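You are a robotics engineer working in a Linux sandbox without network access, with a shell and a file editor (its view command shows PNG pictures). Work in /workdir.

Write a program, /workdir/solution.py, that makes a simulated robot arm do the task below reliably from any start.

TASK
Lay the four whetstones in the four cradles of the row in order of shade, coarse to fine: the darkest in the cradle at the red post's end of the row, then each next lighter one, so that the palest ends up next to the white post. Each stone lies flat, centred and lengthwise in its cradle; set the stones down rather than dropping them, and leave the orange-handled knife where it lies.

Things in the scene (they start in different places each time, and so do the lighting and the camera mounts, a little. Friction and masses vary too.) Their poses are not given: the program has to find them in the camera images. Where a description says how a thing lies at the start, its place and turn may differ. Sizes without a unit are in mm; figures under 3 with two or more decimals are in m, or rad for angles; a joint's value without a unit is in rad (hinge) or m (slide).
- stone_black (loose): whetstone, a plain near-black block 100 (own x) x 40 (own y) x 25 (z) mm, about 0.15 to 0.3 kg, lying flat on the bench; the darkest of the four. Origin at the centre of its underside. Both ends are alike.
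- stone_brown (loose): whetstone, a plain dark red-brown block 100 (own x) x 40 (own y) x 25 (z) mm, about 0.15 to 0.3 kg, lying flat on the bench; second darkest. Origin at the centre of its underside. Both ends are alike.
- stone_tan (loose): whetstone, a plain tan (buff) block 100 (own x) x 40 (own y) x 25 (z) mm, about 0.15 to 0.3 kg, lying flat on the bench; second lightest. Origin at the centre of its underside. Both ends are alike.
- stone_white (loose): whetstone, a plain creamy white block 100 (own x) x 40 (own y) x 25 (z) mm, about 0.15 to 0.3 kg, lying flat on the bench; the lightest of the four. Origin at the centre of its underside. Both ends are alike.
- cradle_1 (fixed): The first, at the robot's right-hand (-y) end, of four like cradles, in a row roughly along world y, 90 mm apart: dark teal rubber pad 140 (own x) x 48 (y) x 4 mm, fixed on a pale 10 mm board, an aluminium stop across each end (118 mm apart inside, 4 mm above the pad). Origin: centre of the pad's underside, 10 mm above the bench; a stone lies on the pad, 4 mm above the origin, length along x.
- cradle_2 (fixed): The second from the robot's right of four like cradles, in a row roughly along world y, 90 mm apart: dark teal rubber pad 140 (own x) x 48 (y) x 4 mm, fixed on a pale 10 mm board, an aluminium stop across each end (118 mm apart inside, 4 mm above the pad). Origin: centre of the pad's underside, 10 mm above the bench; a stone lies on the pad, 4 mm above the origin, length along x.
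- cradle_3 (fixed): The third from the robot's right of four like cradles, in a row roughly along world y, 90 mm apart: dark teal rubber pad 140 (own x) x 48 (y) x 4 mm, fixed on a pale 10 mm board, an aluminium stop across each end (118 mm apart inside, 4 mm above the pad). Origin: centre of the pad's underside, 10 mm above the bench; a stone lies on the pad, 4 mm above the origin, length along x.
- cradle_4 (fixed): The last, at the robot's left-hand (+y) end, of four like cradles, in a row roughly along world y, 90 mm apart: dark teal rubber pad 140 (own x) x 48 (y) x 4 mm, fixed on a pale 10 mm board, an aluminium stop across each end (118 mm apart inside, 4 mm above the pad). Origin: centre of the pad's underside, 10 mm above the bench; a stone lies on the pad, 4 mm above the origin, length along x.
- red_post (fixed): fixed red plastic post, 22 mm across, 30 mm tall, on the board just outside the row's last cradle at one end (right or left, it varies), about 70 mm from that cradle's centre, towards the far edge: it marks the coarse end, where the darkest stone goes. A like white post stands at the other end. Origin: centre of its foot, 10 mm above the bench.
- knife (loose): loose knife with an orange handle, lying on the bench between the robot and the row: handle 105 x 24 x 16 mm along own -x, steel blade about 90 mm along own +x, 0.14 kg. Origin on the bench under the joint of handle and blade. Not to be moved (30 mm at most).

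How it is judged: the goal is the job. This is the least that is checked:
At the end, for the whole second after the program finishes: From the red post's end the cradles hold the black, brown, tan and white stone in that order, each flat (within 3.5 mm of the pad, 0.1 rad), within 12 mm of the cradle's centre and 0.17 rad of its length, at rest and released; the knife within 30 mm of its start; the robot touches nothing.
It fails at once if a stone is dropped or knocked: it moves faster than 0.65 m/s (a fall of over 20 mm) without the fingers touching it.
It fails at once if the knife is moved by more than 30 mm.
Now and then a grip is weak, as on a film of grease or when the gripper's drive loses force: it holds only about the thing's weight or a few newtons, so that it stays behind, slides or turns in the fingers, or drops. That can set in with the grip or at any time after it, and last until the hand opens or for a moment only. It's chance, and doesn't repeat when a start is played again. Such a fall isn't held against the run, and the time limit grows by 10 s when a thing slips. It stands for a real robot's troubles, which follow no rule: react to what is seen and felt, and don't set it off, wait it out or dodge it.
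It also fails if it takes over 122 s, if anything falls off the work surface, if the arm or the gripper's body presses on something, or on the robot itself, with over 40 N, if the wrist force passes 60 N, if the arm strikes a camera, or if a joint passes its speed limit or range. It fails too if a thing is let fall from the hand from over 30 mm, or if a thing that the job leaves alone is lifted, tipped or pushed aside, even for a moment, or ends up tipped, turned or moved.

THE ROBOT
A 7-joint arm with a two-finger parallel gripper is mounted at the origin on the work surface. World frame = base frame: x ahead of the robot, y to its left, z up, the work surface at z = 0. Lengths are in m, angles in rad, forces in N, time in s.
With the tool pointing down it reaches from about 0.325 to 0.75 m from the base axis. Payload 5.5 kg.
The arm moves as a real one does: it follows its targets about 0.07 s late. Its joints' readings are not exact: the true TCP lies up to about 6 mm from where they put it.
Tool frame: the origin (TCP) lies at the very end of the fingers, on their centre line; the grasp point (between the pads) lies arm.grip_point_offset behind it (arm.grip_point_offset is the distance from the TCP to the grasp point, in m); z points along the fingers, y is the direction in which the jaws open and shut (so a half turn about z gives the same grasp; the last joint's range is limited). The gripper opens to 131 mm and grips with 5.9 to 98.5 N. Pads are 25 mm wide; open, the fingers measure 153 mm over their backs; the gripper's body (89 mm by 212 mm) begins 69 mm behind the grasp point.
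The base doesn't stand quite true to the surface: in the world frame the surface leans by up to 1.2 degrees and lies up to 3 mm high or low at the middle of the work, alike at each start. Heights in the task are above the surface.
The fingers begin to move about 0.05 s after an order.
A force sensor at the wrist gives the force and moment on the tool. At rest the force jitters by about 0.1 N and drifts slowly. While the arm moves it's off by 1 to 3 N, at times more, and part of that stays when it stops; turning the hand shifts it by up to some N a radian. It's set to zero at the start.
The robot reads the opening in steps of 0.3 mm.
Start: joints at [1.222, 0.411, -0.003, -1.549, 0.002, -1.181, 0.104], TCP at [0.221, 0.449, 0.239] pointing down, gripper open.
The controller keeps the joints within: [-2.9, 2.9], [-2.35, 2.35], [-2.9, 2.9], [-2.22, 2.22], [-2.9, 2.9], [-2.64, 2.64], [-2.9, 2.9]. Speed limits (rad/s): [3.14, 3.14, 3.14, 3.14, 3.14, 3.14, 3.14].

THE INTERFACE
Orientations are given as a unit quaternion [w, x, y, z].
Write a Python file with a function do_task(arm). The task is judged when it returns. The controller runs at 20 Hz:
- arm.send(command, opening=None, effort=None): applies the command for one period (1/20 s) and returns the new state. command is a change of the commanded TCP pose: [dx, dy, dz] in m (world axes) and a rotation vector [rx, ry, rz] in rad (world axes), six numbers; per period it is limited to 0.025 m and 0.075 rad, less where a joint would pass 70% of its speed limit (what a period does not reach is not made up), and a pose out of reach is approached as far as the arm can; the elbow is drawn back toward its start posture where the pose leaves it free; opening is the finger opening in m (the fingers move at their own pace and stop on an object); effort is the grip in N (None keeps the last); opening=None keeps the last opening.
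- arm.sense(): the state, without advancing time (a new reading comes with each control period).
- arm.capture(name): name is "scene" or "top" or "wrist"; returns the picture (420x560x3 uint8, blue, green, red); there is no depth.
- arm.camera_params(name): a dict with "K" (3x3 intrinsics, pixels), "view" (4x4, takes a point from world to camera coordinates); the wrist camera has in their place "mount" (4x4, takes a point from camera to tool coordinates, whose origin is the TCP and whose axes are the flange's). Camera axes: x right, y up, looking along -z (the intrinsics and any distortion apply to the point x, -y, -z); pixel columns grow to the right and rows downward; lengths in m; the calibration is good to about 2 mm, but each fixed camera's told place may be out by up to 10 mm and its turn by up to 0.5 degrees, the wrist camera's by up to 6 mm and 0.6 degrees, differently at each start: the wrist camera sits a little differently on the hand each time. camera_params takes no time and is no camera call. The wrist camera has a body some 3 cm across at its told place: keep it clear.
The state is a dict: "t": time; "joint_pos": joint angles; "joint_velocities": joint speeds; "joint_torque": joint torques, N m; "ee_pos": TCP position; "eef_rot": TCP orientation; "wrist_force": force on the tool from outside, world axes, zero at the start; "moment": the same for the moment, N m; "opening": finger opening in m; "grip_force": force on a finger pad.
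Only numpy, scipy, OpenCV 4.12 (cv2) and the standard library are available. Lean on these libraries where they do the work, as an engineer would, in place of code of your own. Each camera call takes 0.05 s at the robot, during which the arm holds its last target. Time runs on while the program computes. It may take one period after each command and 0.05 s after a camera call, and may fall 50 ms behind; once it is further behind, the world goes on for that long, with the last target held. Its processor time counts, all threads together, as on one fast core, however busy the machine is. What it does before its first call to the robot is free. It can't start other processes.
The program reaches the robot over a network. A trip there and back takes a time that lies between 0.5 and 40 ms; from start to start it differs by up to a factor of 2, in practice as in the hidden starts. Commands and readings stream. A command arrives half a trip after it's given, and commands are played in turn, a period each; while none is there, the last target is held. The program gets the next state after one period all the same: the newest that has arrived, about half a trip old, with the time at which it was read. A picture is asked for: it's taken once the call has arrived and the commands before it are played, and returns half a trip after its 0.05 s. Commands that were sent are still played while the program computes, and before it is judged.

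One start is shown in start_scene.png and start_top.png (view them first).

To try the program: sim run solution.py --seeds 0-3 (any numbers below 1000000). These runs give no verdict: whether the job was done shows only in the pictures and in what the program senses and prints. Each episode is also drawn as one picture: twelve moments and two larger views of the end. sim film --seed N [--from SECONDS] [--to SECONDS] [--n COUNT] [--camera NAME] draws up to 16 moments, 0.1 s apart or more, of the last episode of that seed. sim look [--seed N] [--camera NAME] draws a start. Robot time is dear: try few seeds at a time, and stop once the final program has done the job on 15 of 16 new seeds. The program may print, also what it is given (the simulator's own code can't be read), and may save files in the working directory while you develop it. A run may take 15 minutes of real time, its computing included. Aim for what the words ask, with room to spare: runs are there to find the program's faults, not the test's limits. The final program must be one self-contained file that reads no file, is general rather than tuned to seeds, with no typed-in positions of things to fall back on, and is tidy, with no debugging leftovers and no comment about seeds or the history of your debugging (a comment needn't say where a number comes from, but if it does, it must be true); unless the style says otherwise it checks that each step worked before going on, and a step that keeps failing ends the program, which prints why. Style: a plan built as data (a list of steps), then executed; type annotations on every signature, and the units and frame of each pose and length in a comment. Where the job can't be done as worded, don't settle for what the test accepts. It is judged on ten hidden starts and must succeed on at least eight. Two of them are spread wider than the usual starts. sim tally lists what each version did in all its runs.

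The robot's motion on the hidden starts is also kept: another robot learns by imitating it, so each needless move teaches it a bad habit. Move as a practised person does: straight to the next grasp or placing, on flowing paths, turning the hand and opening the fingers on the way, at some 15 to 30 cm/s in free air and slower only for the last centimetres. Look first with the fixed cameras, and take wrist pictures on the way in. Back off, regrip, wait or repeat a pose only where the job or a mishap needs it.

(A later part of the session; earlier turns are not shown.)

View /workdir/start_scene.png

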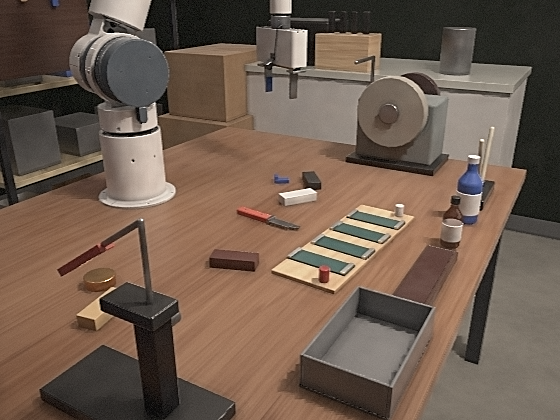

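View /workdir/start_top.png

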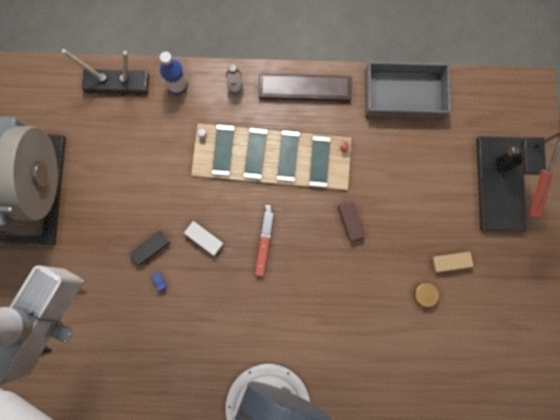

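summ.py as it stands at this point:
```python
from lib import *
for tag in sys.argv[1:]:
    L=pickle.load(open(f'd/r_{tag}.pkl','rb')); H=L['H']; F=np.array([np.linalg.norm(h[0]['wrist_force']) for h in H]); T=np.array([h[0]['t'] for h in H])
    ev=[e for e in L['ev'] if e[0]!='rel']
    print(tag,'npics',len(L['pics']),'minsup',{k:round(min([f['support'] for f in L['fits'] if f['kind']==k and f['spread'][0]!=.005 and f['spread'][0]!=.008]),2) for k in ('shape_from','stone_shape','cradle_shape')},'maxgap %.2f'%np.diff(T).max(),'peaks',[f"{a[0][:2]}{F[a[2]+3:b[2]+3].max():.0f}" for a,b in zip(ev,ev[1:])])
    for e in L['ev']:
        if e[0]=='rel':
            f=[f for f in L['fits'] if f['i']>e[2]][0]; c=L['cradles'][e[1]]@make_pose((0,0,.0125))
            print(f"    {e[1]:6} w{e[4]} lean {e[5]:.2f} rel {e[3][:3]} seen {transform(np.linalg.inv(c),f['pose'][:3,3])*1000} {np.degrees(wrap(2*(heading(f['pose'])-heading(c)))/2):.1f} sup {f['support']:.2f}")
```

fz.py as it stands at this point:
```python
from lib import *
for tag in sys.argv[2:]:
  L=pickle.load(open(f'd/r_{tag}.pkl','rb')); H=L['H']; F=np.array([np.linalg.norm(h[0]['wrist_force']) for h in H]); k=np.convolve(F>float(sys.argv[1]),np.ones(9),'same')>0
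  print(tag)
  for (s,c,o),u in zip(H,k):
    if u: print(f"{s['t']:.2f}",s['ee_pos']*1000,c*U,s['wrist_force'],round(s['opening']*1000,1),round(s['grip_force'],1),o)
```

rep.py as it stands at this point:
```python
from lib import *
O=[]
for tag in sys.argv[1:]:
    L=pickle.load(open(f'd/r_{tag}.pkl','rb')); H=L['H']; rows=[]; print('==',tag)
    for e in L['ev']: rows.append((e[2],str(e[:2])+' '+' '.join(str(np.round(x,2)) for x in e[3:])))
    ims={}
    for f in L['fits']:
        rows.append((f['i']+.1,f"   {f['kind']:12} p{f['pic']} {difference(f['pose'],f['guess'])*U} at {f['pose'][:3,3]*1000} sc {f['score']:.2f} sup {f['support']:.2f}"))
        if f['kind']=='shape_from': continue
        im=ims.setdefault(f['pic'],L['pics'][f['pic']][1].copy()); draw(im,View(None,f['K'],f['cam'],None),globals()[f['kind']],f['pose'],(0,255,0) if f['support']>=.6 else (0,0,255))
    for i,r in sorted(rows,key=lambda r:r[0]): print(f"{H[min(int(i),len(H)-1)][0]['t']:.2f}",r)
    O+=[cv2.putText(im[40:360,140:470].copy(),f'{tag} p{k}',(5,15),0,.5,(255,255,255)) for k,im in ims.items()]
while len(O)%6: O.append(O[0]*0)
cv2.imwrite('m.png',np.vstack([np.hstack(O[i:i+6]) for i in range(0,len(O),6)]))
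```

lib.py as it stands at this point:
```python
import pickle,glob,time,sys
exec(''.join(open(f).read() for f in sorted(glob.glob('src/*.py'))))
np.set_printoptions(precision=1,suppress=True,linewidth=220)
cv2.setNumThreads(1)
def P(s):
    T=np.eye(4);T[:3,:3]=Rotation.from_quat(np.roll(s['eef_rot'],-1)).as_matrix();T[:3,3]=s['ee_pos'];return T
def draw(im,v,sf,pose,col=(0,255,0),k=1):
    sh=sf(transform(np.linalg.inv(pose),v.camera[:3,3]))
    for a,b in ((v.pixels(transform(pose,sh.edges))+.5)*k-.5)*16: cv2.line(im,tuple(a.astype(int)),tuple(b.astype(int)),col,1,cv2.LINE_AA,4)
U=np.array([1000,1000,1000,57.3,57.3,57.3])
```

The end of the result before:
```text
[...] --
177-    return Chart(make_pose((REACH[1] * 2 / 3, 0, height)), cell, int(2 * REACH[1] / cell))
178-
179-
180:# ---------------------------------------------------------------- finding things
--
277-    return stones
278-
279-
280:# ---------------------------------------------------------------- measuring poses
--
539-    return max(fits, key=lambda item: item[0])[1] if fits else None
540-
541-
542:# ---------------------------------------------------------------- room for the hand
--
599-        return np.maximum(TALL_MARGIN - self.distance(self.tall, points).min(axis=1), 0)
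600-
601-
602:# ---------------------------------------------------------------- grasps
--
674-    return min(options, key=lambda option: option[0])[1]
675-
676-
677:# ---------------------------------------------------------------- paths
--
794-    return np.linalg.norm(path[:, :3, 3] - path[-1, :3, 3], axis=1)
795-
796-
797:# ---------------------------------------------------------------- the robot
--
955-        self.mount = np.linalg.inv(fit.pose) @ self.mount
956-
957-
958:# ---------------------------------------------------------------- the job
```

```bash
cd /workdir; sim run solution.py --seeds 200-203
```

```text
seed 200: ran (25.39 s, 0.25 s of it while the program computed)
  peaks (forces smoothed over 0.04 s; joint_speed as a share of its limit): {'wrist_N': 17.92, 'joint_speed': 0.51}
  printed:
    All four stones were seen to lie in their cradles.
seed 201: ran (24.27 s, 0.26 s of it while the program computed)
  peaks (forces smoothed over 0.04 s; joint_speed as a share of its limit): {'wrist_N': 19.24, 'joint_speed': 0.44}
  printed:
    All four stones were seen to lie in their cradles.
seed 202: ran (24.72 s, 0.25 s of it while the program computed)
  peaks (forces smoothed over 0.04 s; joint_speed as a share of its limit): {'wrist_N': 19.53, 'joint_speed': 0.53}
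  printed:
    All four stones were seen to lie in their cradles.
seed 203: ran (26.45 s, 0.25 s of it while the program computed)
  peaks (forces smoothed over 0.04 s; joint_speed as a share of its limit): {'wrist_N': 20.07, 'joint_speed': 0.43}
  printed:
    All four stones were seen to lie in their cradles.
seed 200 drawn, picture: /workdir/pics/film_34_200.png
seed 201 drawn, picture: /workdir/pics/film_34_201.png
seed 202 drawn, picture: /workdir/pics/film_34_202.png
seed 203 drawn, picture: /workdir/pics/film_34_203.png
4 run
```

```bash
cd /workdir; cat > ends.py <<'E'
import sys,glob,cv2,numpy as np
rows=[]
for s in sys.argv[1:]:
    f=max(glob.glob(f'pics/film_*_{s}.png'),key=lambda p:int(p.split('_')[1])); im=cv2.imread(f)
    r=np.hstack([cv2.resize(im[450:675,900:1200],(600,450),interpolation=cv2.INTER_CUBIC),im[675:1125]]); cv2.putText(r,s,(10,60),0,1,(0,255,255),2); rows.append(r)
cv2.imwrite('ends.png',np.vstack(rows))
E
python3 ends.py 200 201 202 203
```

View /workdir/ends.png

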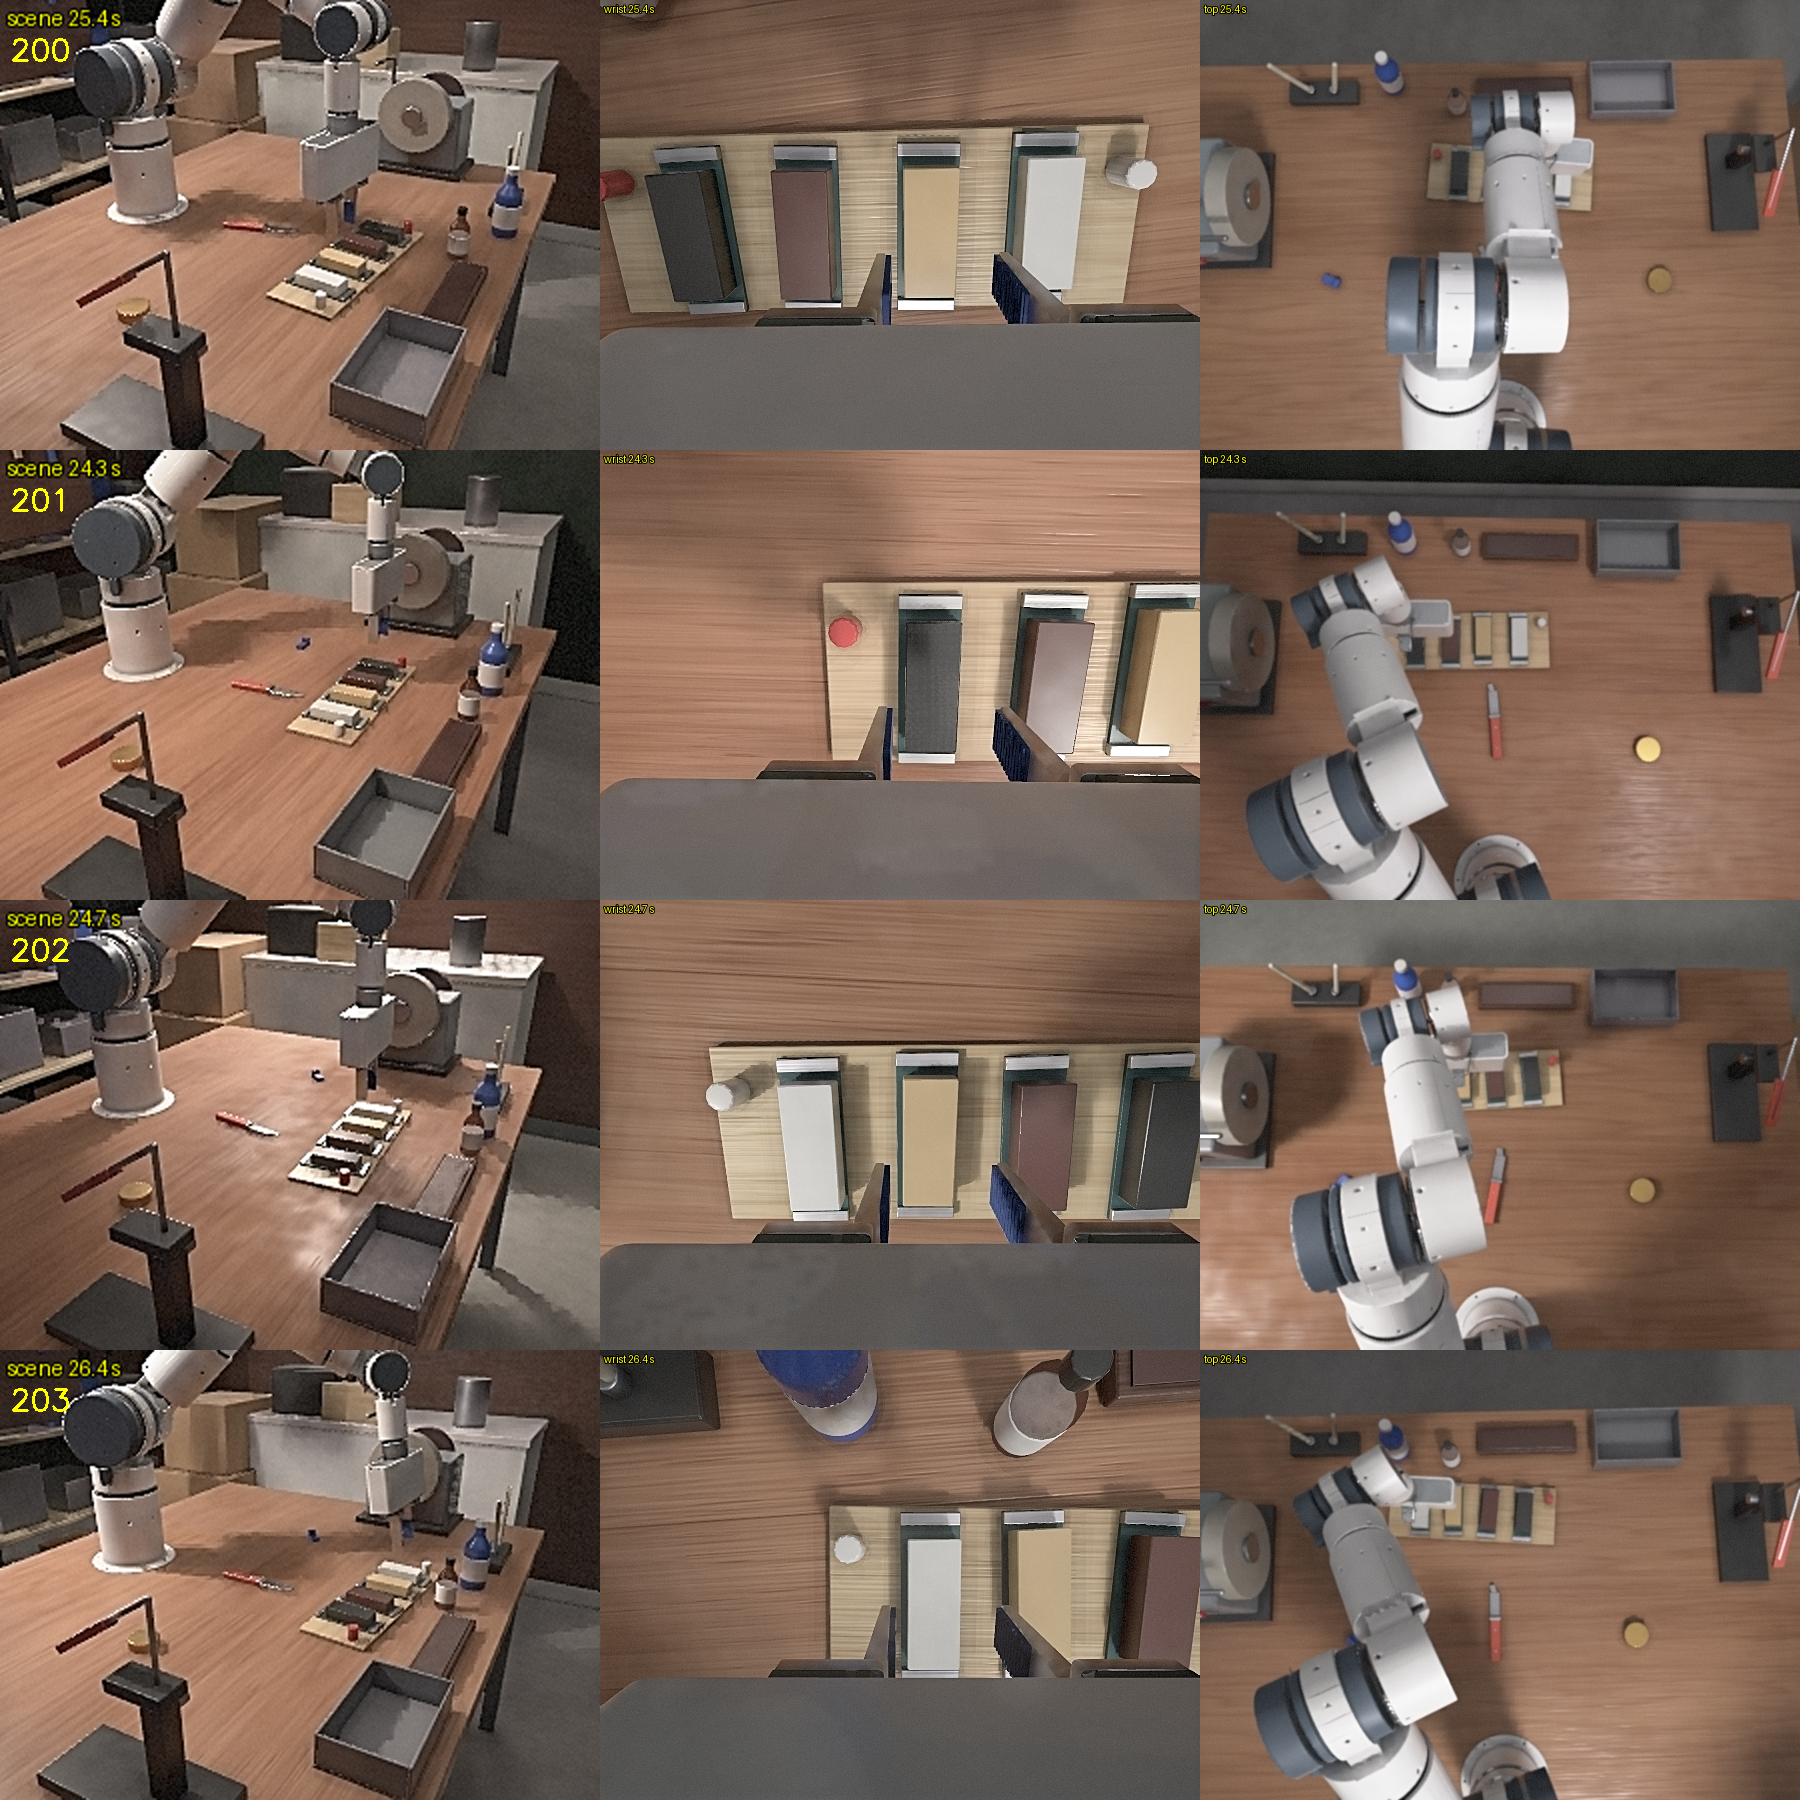

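```bash
cd /workdir; sim run solution.py --seeds 204-207 | grep -v drawn; python3 ends.py 204 205 206 207
```

View /workdir/ends.png

```text
seed 204: ran (25.02 s, 0.23 s of it while the program computed)
  peaks (forces smoothed over 0.04 s; joint_speed as a share of its limit): {'wrist_N': 24.68, 'joint_speed': 0.37}
  printed:
    All four stones were seen to lie in their cradles.
seed 205: ran (25.56 s, 0.26 s of it while the program computed)
  peaks (forces smoothed over 0.04 s; joint_speed as a share of its limit): {'wrist_N': 14.39, 'joint_speed': 0.3}
  printed:
    All four stones were seen to lie in their cradles.
seed 206: ran (26.35 s, 0.95 s of it while the program computed)
  peaks (forces smoothed over 0.04 s; joint_speed as a share of its limit): {'wrist_N': 14.91, 'joint_speed': 0.32}
  printed:
    23.8 s: the tan stone does not lie right in its cradle
    All four stones were seen to lie in their cradles.
seed 207: ran (26.53 s, 0.24 s of it while the program computed)
  peaks (forces smoothed over 0.04 s; joint_speed as a share of its limit): {'wrist_N': 15.35, 'joint_speed': 0.58}
  printed:
    All four stones were seen to lie in their cradles.
4 run
```

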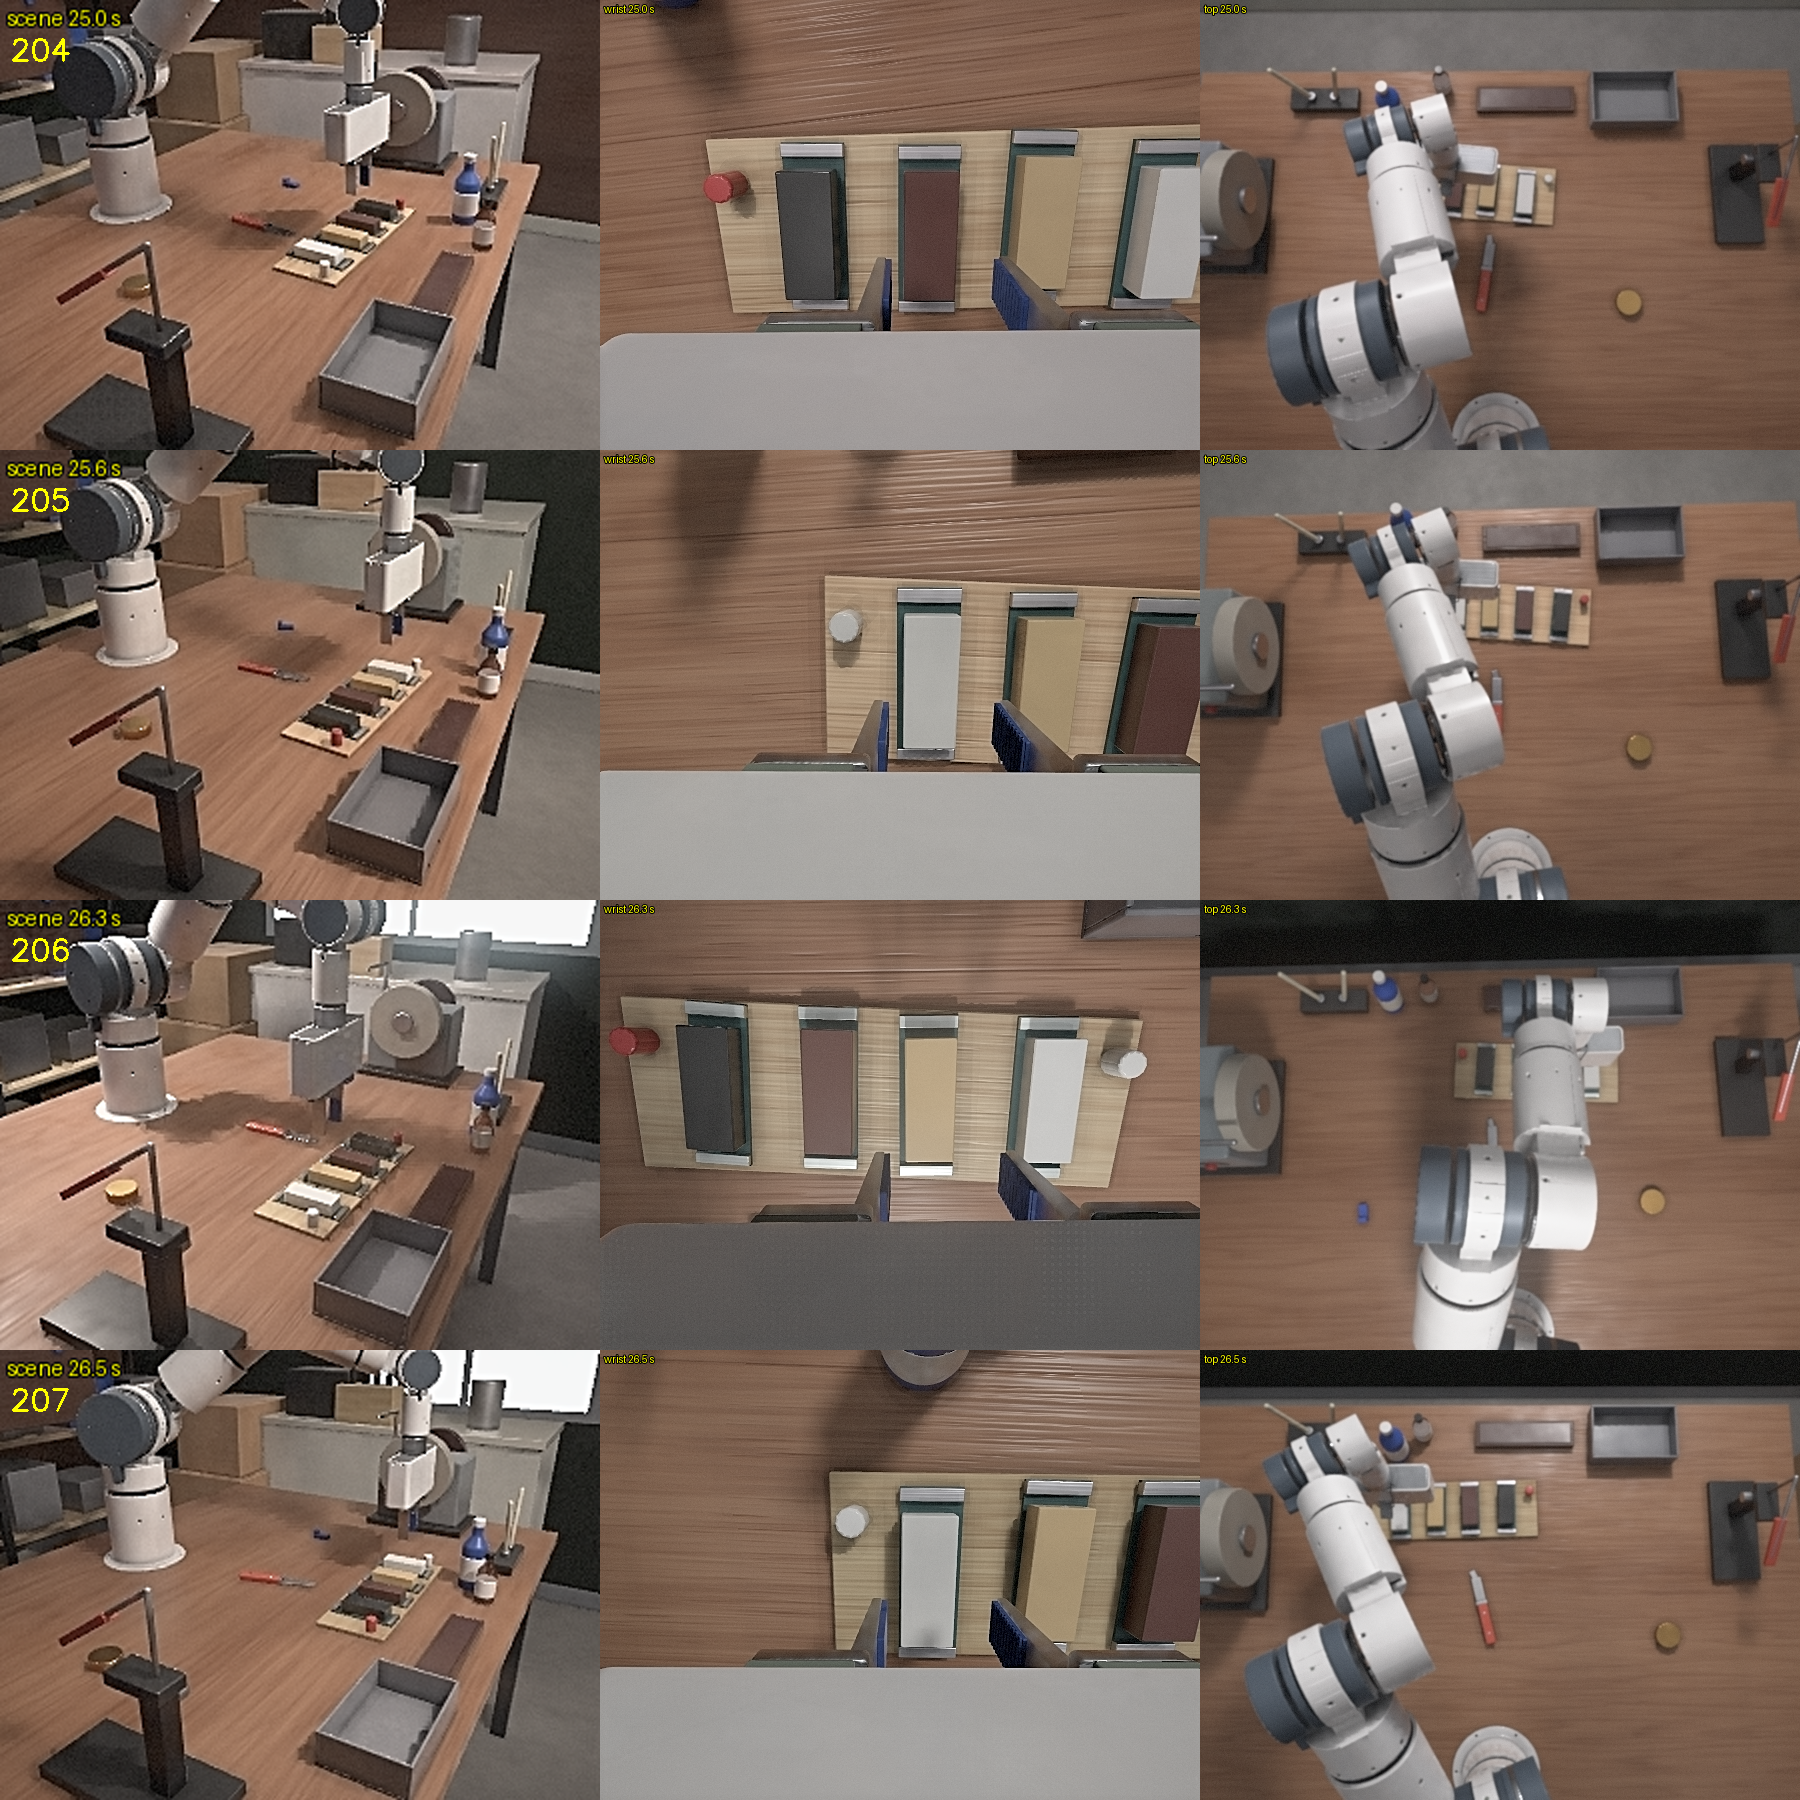

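```bash
cd /workdir; sim run solution.py --seeds 208-211 | grep -v drawn; python3 ends.py 208 209 210 211
```

View /workdir/ends.png

```text
seed 208: ran (25.52 s, 0.27 s of it while the program computed)
  peaks (forces smoothed over 0.04 s; joint_speed as a share of its limit): {'wrist_N': 40.64, 'joint_speed': 0.43}
  printed:
    All four stones were seen to lie in their cradles.
seed 209: ran (26.38 s, 0.25 s of it while the program computed)
  peaks (forces smoothed over 0.04 s; joint_speed as a share of its limit): {'wrist_N': 23.01, 'joint_speed': 0.46}
  printed:
    All four stones were seen to lie in their cradles.
seed 210: ran (29.3 s, 0.88 s of it while the program computed)
  peaks (forces smoothed over 0.04 s; joint_speed as a share of its limit): {'wrist_N': 17.46, 'joint_speed': 0.44}
  printed:
    3.4 s: the white stone slipped from the fingers
    All four stones were seen to lie in their cradles.
seed 211: ran (25.25 s, 0.26 s of it while the program computed)
  peaks (forces smoothed over 0.04 s; joint_speed as a share of its limit): {'wrist_N': 17.36, 'joint_speed': 0.26}
  printed:
    All four stones were seen to lie in their cradles.
4 run
```

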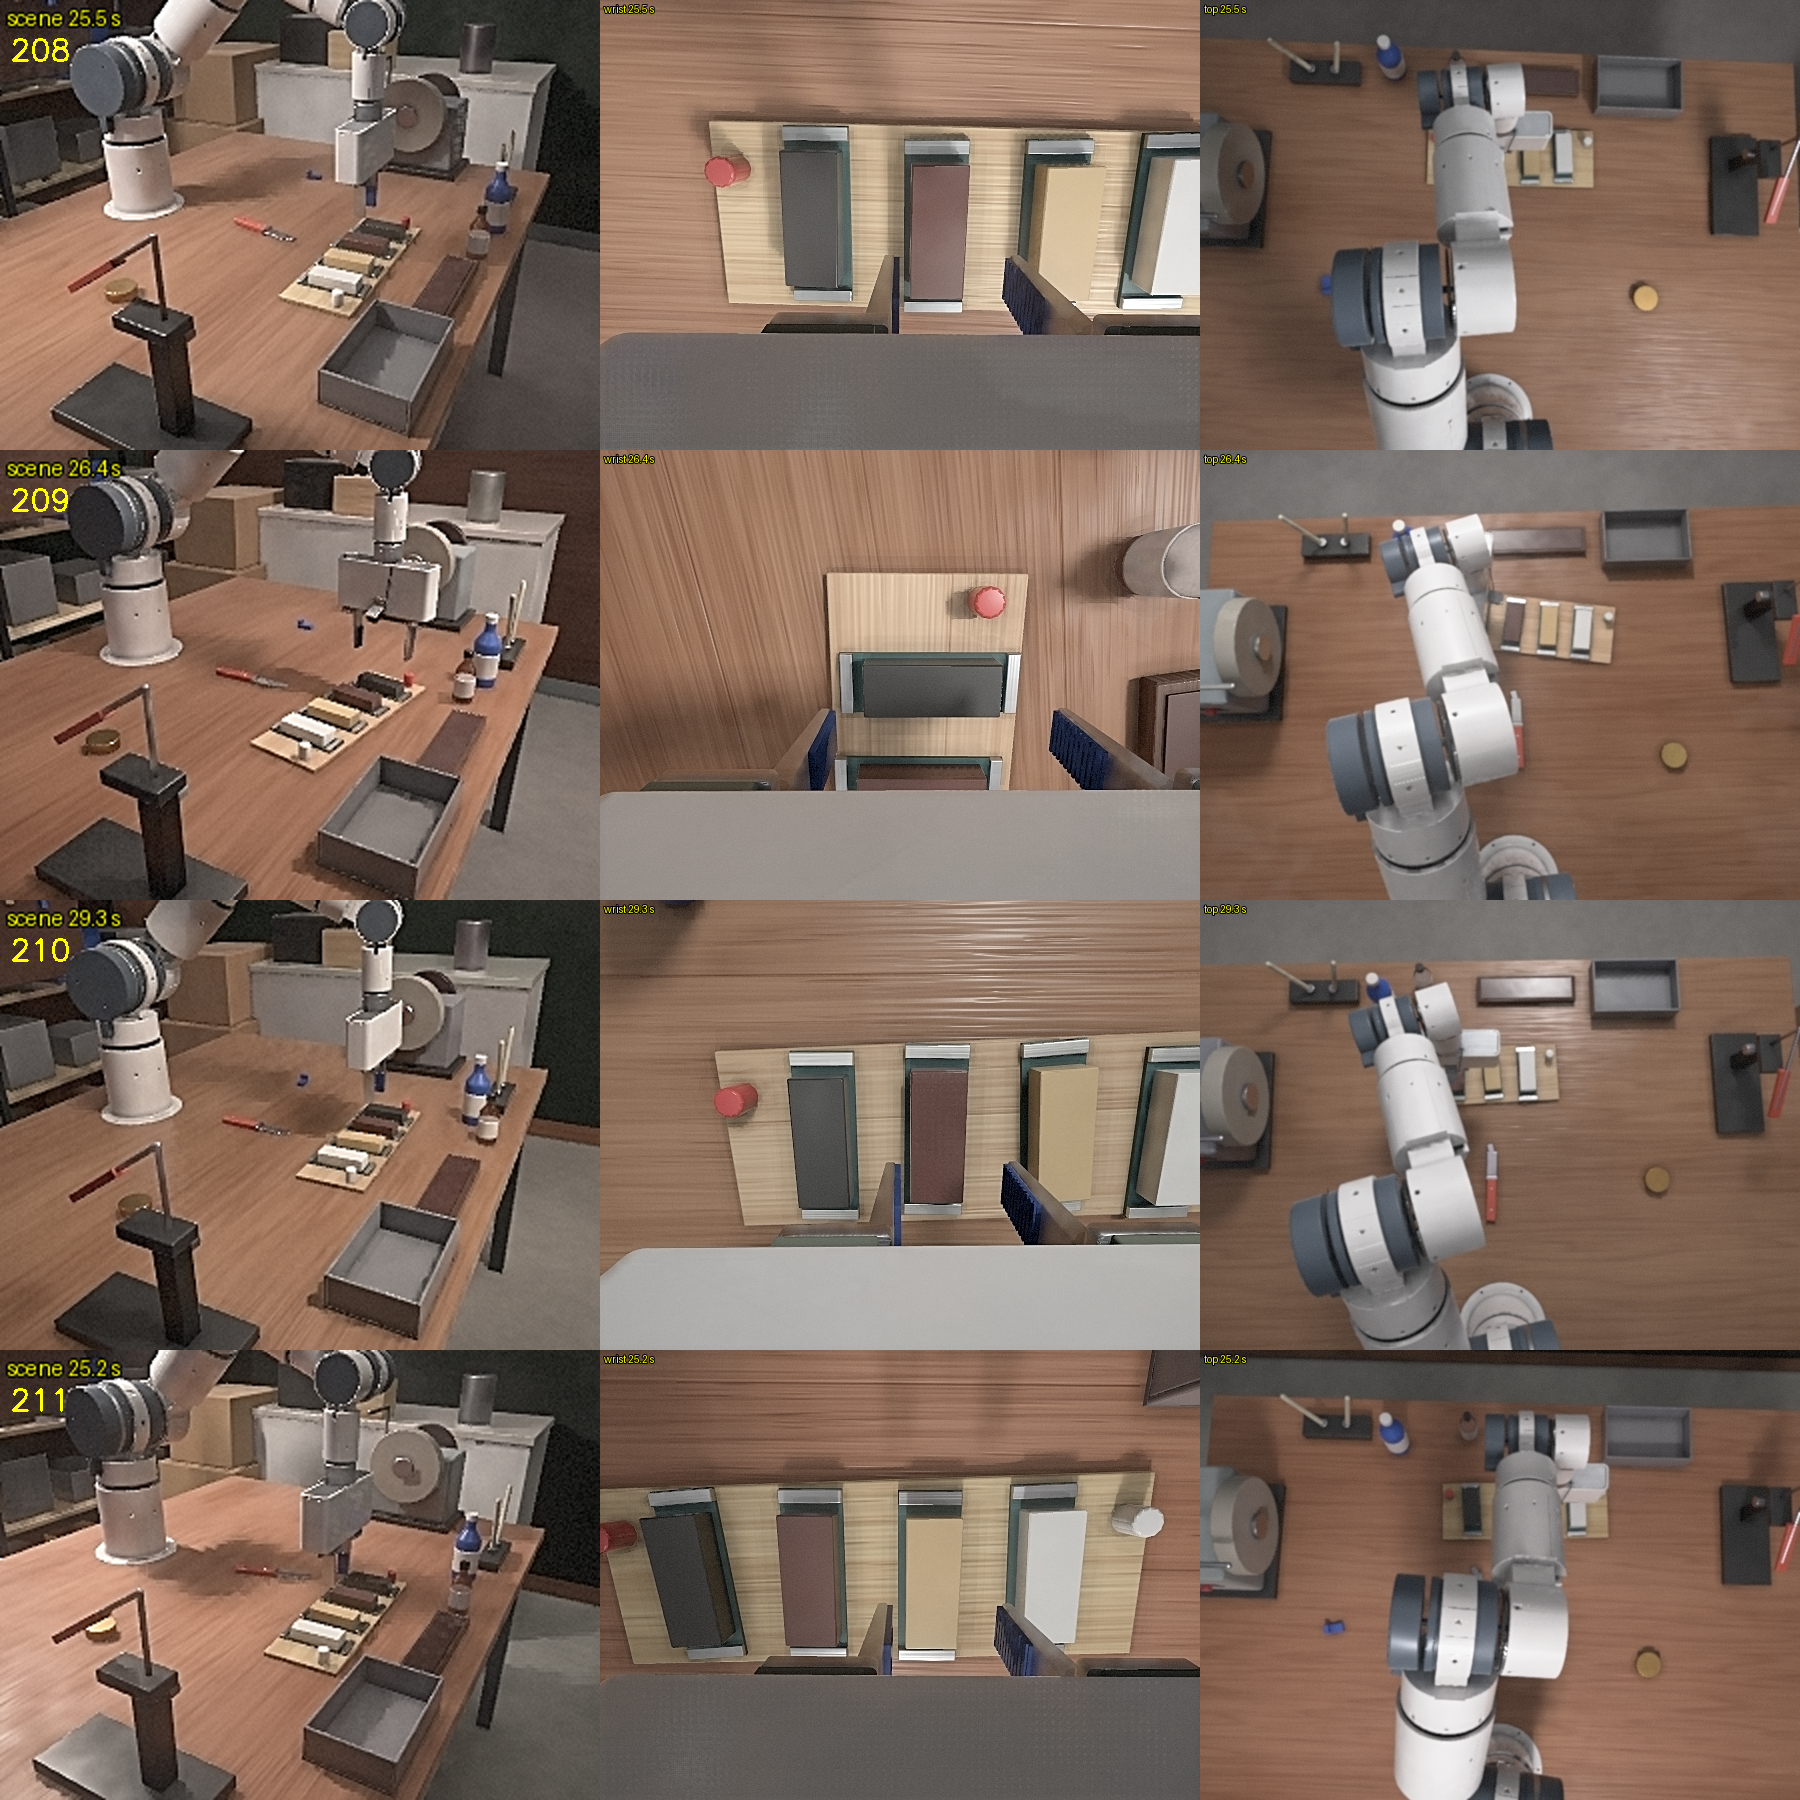

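```bash
cd /workdir; sim run debug.py --seeds 208 | tee out.txt; T=$(awk '$1=="log"{print $2}' out.txt); python3 summ.py $T; python3 fz.py 17 $T
```

```text
seed 208: ran (25.54 s, 0.29 s of it while the program computed)
  peaks (forces smoothed over 0.04 s; joint_speed as a share of its limit): {'wrist_N': 39.68, 'joint_speed': 0.43}
  printed:
    log 4784185
    All four stones were seen to lie in their cradles.
seed 208 drawn, picture: /workdir/pics/film_43_208.png
1 run
4784185 npics 14 minsup {'shape_from': 1.0, 'stone_shape': 0.61, 'cradle_shape': 0.83} maxgap 0.12 peaks ['pi5', 'pl25', 'pi8', 'pl42', 'pi10', 'pl6', 'pi5', 'pl5']
    white  w0.04 lean 0.00 rel [ 2.1 -1.1 -0.2] seen [ 2.8 -1.7 -0.8] -0.2 sup 0.99
    black  w0.04 lean 0.00 rel [ 1.5 -0.5 -5.6] seen [ 1.1  1.2 -3.1] -1.3 sup 0.61
    tan    w0.04 lean 0.00 rel [ 1.2 -0.9  1.3] seen [ 1.3 -1.4  0.6] -0.0 sup 0.70
    brown  w0.04 lean 0.00 rel [ 1.7 -0.5 -1.6] seen [ 0.7 -0.5 -1.5] -0.1 sup 0.78
4784185
6.39 [ 664.1 -164.6   28.8] [-0.  0. -1. -0. -0. -0.] [ 0.2  0.2 -1. ] 39.9 34.9 None
6.44 [ 664.2 -164.6   27.8] [-0.  0. -1. -0. -0. -0.] [ 0.3 -0.1 -1.1] 39.9 34.9 None
6.49 [ 664.6 -164.9   27.6] [-0.  0. -1. -0. -0. -0.] [-0.   0.7  4.9] 39.9 35.0 None
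6.54 [ 664.8 -165.1   27.5] [ 0. -0.  2.  0.  0.  0.] [-2.7  2.6 15.5] 39.9 35.0 None
6.59 [ 664.9 -165.2   27.4] [0. 0. 0. 0. 0. 0.] [-4.3  5.  23.8] 39.9 35.0 0.056
6.64 [ 664.7 -164.9   25.9] [0. 0. 0. 0. 0. 0.] [0.1 0.3 1.9] 43.8 0.0 0.056
6.69 [ 661.9 -164.2   22.9] [0. 0. 0. 0. 0. 0.] [-2.1  0.  -2.6] 51.0 0.0 0.056
6.74 [ 661.7 -164.1   22.8] [ 0.  0.  2.  0. -0. -0.] [-0.5  0.1 -0.4] 54.4 0.0 None
6.79 [ 662.3 -164.3   23.5] [ 0.   0.   3.8  0.  -0.  -0. ] [ 0.5  0.1 -0.4] 55.4 0.0 None
12.83 [654.2 102.4  17.1] [-0.  0. -1. -0.  0. -0.] [ 0.3 -0.3 -1.2] 39.9 35.0 None
12.88 [654.2 102.4  16.1] [-0.  0. -1. -0.  0. -0.] [ 0.   0.1 -1.4] 39.9 35.0 None
12.93 [654.2 102.4  15.1] [-0.  0. -1. -0.  0. -0.] [-0.4  0.4 -1.4] 39.9 35.0 None
12.98 [654.7 102.4  14.8] [-0.  0. -1. -0.  0. -0.] [0.1 1.1 5. ] 39.9 36.5 None
13.03 [654.7 102.4  14.8] [ 0. -0.  2.  0.  0.  0.] [-5.2  2.1 16.3] 39.9 37.7 None
13.08 [654.7 102.4  14.8] [0. 0. 0. 0. 0. 0.] [-6.2  1.8 19. ] 39.9 37.9 0.056
13.13 [654.8 104.1  14.7] [0. 0. 0. 0. 0. 0.] [-9.9 12.3 23.3] 43.5 10.6 0.056
13.18 [654.7 107.7  14.8] [0. 0. 0. 0. 0. 0.] [-9.2 14.5 25. ] 51.0 11.3 0.056
13.23 [654.7 109.3  14.7] [ 0.   0.   1.9 -0.  -0.   0. ] [-9.4 16.3 32.7] 54.1 15.8 None
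13.28 [654.8 109.7  14.8] [ 0.   0.   3.7 -0.  -0.   0. ] [-10.8  21.9  34.3] 55.2 16.6 None
13.33 [654.4 109.5  15.1] [ 0.   0.   5.7 -0.  -0.   0. ] [2.9 5.  2. ] 55.7 0.7 None
13.38 [651.4 105.3  16.2] [ 0.   0.   7.7 -0.  -0.   0. ] [-2.4  0.4 -2.9] 55.9 0.0 None
13.43 [650.5 101.5  21.9] [-0.   0.   9.6  0.  -0.  -0. ] [-0.8 -0.9 -0.9] 55.9 0.0 None
13.48 [649.1 100.3  30.7] [-0.9  0.4 10.3  0.  -0.  -0.2] [-1.5 -0.2  0.2] 55.9 0.0 0.06
```

```bash
cd /workdir; python3 rep.py 4784185; python3 - <<'E'
from lib import *
L=pickle.load(open('d/r_4784185.pkl','rb')); H=L['H']
for e in L['ev']:
    if e[0]=='place':
        print(e)
        for s,c,o in H[e[2]-9:e[2]+3]: print(f"{s['t']:.2f}",s['ee_pos']*1000,c*U,s['wrist_force'],round(s['opening']*1000,1),round(s['grip_force'],1),o)
E
```

View /workdir/m.png

```text
== 4784185
0.47 ('pick', 'white') 
0.47    shape_from   p1 [ 2.1  3.3 -3.9 -0.  -0.   0.1] at [ 2.1  3.3 -3.9] sc 0.81 sup 1.00
2.33    stone_shape  p2 [-3.4  7.6 -2.5  0.1 -0.1  0.2] at [551.4 275.3  10.1] sc 0.80 sup 0.98
3.23 ('place', 'white') 
5.44    stone_shape  p3 [-1.3  0.6  3.3  0.1  0.4 -0.1] at [-0.4  0.6  0.3] sc 0.42 sup 0.85
5.49    cradle_shape p3 [ 5.  -0.6  0.9 -0.  -0.   0.9] at [ 662.4 -164.7   14.9] sc 0.75 sup 1.00
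6.74 ('rel', 'white') [ 2.1 -1.1 -0.1 -0.2 -0.1 -0. ] 0.04 0.0
6.74 ('pick', 'black') 
7.25    stone_shape  p4 [ 0.5  0.6  0.6 -0.1  0.1 -0.1] at [ 665.  -165.2   27.8] sc 0.72 sup 0.99
7.30    cradle_shape p4 [-0.3  1.   1.3 -0.   0.1  0. ] at [ 662.1 -163.7   16.1] sc 0.75 sup 0.98
8.52    stone_shape  p5 [ 3.8 -2.8 -1.1 -0.   0.3  0.1] at [ 443.  -351.7   11.3] sc 0.55 sup 0.92
9.42 ('place', 'black') 
11.68    stone_shape  p6 [ 2.1  0.4 -3.7 -0.  -0.5  0. ] at [ 2.3  0.4 -6. ] sc 0.62 sup 0.96
11.73    cradle_shape p6 [-1.7  1.3 -0.   0.   0.1 -0.5] at [655.4 102.4  13.9] sc 0.79 sup 0.83
13.23 ('rel', 'black') [ 1.5 -0.5 -5.6 -0.1 -0.1 -0.1] 0.04 0.0
13.23 ('pick', 'tan') 
13.75    stone_shape  p7 [-1.6  0.4  2.  -0.   0.9 -0.1] at [655.4 102.4  22.9] sc 0.53 sup 0.61
13.80    cradle_shape p7 [-1.1 -1.3 -0.5  0.   0.   1.2] at [654.3 101.2  13.4] sc 0.79 sup 1.00
14.82    stone_shape  p8 [-4.1  0.8 -4.4  0.  -0.   0.8] at [441.7 197.4   8.1] sc 0.67 sup 0.94
15.72 ('place', 'tan') 
17.43    stone_shape  p9 [ 0.4 -0.4 -2.5 -0.1  1.  -0.1] at [-0.2 -0.4 -5.9] sc 0.45 sup 0.91
17.48    cradle_shape p9 [ 1.7 -1.2  0.2 -0.   0.   0.8] at [654.2 -80.1  14.2] sc 0.76 sup 0.97
18.63 ('rel', 'tan') [ 1.2 -0.9  1.3 -0.2 -0.1  0. ] 0.04 0.0
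18.63 ('pick', 'brown') 
19.15    stone_shape  p10 [-1.   0.4  0.7 -0.1  0.2  0.5] at [654.4 -80.5  28.7] sc 0.48 sup 0.70
19.20    cradle_shape p10 [-1.1  0.9  1.5  0.   0.2  0.5] at [653.1 -79.2  15.6] sc 0.74 sup 1.00
19.91    stone_shape  p11 [ 2.1  0.2 -0.8 -0.   0.  -3.7] at [512.2 -43.4  11.7] sc 0.38 sup 0.78
20.96 ('place', 'brown') 
22.27    stone_shape  p12 [ 0.5  0.1 -1.2  0.  -1.   0.1] at [ 1.4  0.1 -4.7] sc 0.52 sup 1.00
22.32    cradle_shape p12 [ 0.8 -0.3 -0.7 -0.   0.1  0.4] at [650.3  11.4  13.3] sc 0.77 sup 1.00
23.57 ('rel', 'brown') [ 1.7 -0.5 -1.6 -0.1 -0.1 -0. ] 0.04 0.0
23.57 ('withdraw', '') 
24.08    stone_shape  p13 [-1.7 -0.3  0.1 -0.1  0.3  0. ] at [650.4  10.6  24.3] sc 0.56 sup 0.78
24.13    cradle_shape p13 [-0.7 -0.3 -0.1  0.   0.1  0.1] at [649.6  11.1  13.2] sc 0.78 sup 0.98
('place', 'white', 54)
2.77 [553.2 278.   25. ] [ 0.   0.  -4.8  0.   0.  -0. ] [ 0.3 -0.9 -0.6] 60.1 0.0 0.06
2.83 [553.  276.3  19.4] [ 0.   0.  -3.9  0.   0.  -0. ] [-0.  -1.3 -1.2] 60.1 0.0 0.06
2.88 [553.1 275.4  15.2] [ 0.   0.  -3.2  0.   0.  -0. ] [-0.1 -0.8 -0.1] 60.1 0.0 0.06
2.92 [553.2 275.3  12. ] [ 0.   0.  -2.7  0.   0.  -0. ] [ 0.8 -0.9  0.4] 60.1 0.0 0.06
2.98 [553.2 275.5   9.4] [ 0.  0. -2.  0.  0. -0.] [-0.1 -0.7  0.7] 60.1 0.0 0.06
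3.02 [553.1 275.6   7.3] [0.  0.  0.4 0.  0.  0. ] [-0.1 -0.5  0.2] 60.1 0.0 0.0
3.08 [552.6 275.2   6. ] [0.  0.  0.4 0.  0.  0. ] [-0.  -0.2 -1.1] 56.2 0.0 0.0
3.12 [552.8 275.    6.4] [0.  0.  0.4 0.  0.  0. ] [-0.2 -0.2 -0.3] 47.1 0.0 0.0
3.17 [553.6 275.    7. ] [0. 0. 0. 0. 0. 0.] [ 1.7  0.9 -0.4] 39.9 34.9 0.0
3.23 [553.4 274.8   7. ] [ 0.   0.   2.2  0.  -0.  -0. ] [0.1 1.6 5. ] 39.9 35.0 None
3.27 [553.2 274.6   7. ] [ 0.   0.   3.9  0.   0.  -0. ] [1.9 0.8 1. ] 39.9 35.0 None
3.33 [550.7 273.4   7.3] [ 0.   0.   5.9  0.   0.  -0. ] [ 1.4 -0.5 -2.1] 39.9 34.9 None
('place', 'black', 174)
8.97 [ 444.6 -352.    28. ] [-0.   0.  -4.8 -0.   0.  -0. ] [-0.   0.8 -1.4] 60.1 0.0 0.06
9.02 [ 444.1 -352.1   22.3] [-0.   0.  -3.9 -0.   0.  -0. ] [ 0.2 -0.2 -0.6] 60.1 0.0 0.06
9.07 [ 443.9 -352.2   17.7] [-0.   0.  -3.2 -0.   0.  -0. ] [-0.5 -0.5 -0.8] 60.1 0.0 0.06
9.12 [ 444.  -352.3   14.1] [-0.   0.  -2.7 -0.   0.  -0. ] [-0.2 -0.5 -0.8] 60.1 0.0 0.06
9.17 [ 444.  -352.5   11.3] [-0.   0.  -1.9 -0.   0.  -0. ] [ 0.1 -0.   0.4] 60.1 0.0 0.06
9.22 [ 443.9 -352.7    9. ] [0.  0.  0.4 0.  0.  0. ] [0.3 0.8 4. ] 60.1 2.3 0.0
9.27 [ 444.2 -353.7    9. ] [0. 0. 1. 0. 0. 0.] [ 1.3 -2.3  2.4] 56.2 0.7 0.0
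9.32 [ 444.2 -354.3    9. ] [0.  0.  0.4 0.  0.  0. ] [ 1.4 -1.2  6.7] 47.1 4.3 0.0
9.37 [ 443.7 -354.3    9. ] [0. 0. 1. 0. 0. 0.] [-0.1 -2.2  6.4] 39.9 35.4 0.0
9.42 [ 443.7 -354.3    9. ] [ 0.   0.   2.2  0.  -0.   0. ] [-0.2 -1.3  7.8] 39.9 35.2 None
9.47 [ 443.5 -353.8    9. ] [ 0.   0.   3.9  0.  -0.   0. ] [ 2.5 -2.5  0.7] 39.9 35.2 None
9.52 [ 440.9 -351.4    9.9] [ 0.   0.   5.9  0.  -0.   0. ] [-0.3  0.5 -4.2] 39.9 35.0 None
('place', 'tan', 296)
15.27 [445.  196.4  25.9] [ 0.   0.  -4.7  0.  -0.   0. ] [ 0.6 -0.6 -1.7] 60.1 0.0 0.06
15.32 [444.8 196.4  20.3] [ 0.   0.  -3.9  0.  -0.   0. ] [-0.2  0.6 -1. ] 60.1 0.0 0.06
15.37 [444.4 196.5  15.5] [ 0.   0.  -3.2  0.  -0.   0. ] [-0.9  0.8  0. ] 60.1 0.0 0.06
15.42 [444.  196.7  11.6] [ 0.   0.  -2.6  0.  -0.   0. ] [-0.2 -0.   0.2] 60.1 0.0 0.06
15.47 [443.7 197.    8.5] [ 0.   0.  -1.8  0.  -0.   0. ] [ 0.5  0.1 -0.4] 60.1 0.0 0.06
15.52 [443.3 197.3   6. ] [0.  0.  0.4 0.  0.  0. ] [ 0.  -0.1 -0.3] 60.1 0.0 0.0
15.57 [442.4 197.3   4.6] [0.  0.  0.4 0.  0.  0. ] [-0.3  0.3  0.1] 56.2 0.0 0.0
15.62 [442.2 197.4   4.7] [0.  0.  0.4 0.  0.  0. ] [-0.4  0.1  0.7] 47.1 0.0 0.0
15.67 [442.7 197.4   4.7] [0. 0. 0. 0. 0. 0.] [-0.8  2.2  8.5] 39.9 34.9 0.0
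15.72 [442.7 197.3   4.7] [ 0.   0.   1.9  0.  -0.  -0. ] [-1.   2.1 10.2] 39.9 34.9 None
15.77 [442.7 197.3   4.7] [-0.   0.   3.7  0.  -0.  -0. ] [-0.   1.8  1.8] 39.9 34.9 None
15.82 [441.5 196.6   5.7] [ 0.  -0.   5.7  0.  -0.  -0. ] [ 0.3  0.3 -5.5] 39.9 34.9 None
('place', 'brown', 397)
20.51 [518.4 -43.   37.8] [ 0.  -0.  -5.5  0.  -0.  -0. ] [ 0.5 -0.7  0. ] 52.1 0.0 0.052000000000000005
20.56 [518.1 -43.   31. ] [ 0.  -0.  -4.5  0.  -0.  -0. ] [ 1.3 -0.2 -0.8] 52.1 0.0 0.052000000000000005
20.61 [517.4 -43.2  25.1] [ 0.  -0.  -3.7  0.  -0.  -0. ] [ 1.4 -0.4 -0.4] 52.1 0.0 0.052000000000000005
20.66 [516.4 -43.5  20. ] [ 0.  -0.  -3.1  0.  -0.  -0. ] [ 0.3 -1.2 -1.1] 52.1 0.0 0.052000000000000005
20.71 [515.8 -44.   15.9] [ 0.  -0.  -2.5  0.  -0.  -0. ] [ 0.1 -0.8 -0.2] 52.1 0.0 0.052000000000000005
20.76 [515.3 -44.4  12.7] [ 0.  -0.  -1.7  0.  -0.  -0. ] [ 0.2 -0.5  0.5] 52.1 0.0 0.052000000000000005
20.81 [514.4 -44.6  10. ] [0.  0.  0.4 0.  0.  0. ] [-0.1 -0.4  0.3] 52.1 0.0 0.0
20.86 [512.7 -44.4   8.3] [0.  0.  0.4 0.  0.  0. ] [ 0.  -0.7 -0.3] 48.2 0.0 0.0
20.91 [511.7 -44.1   8.1] [0.  0.  0.4 0.  0.  0. ] [-0.7 -0.8 -0.4] 39.9 35.0 0.0
20.96 [511.7 -44.    8.6] [ 0.   0.   1.7  0.  -0.   0. ] [ 0.3 -0.1 -1.5] 39.9 35.0 None
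21.01 [512.  -43.7   8.9] [ 0.   0.   3.5  0.  -0.   0. ] [ 0.8 -0.3 -2.1] 39.9 35.0 None
21.06 [511.1 -43.6   9.8] [ 0.   0.   5.5  0.  -0.   0. ] [ 0.9 -0.4 -2.7] 39.9 35.0 None
```

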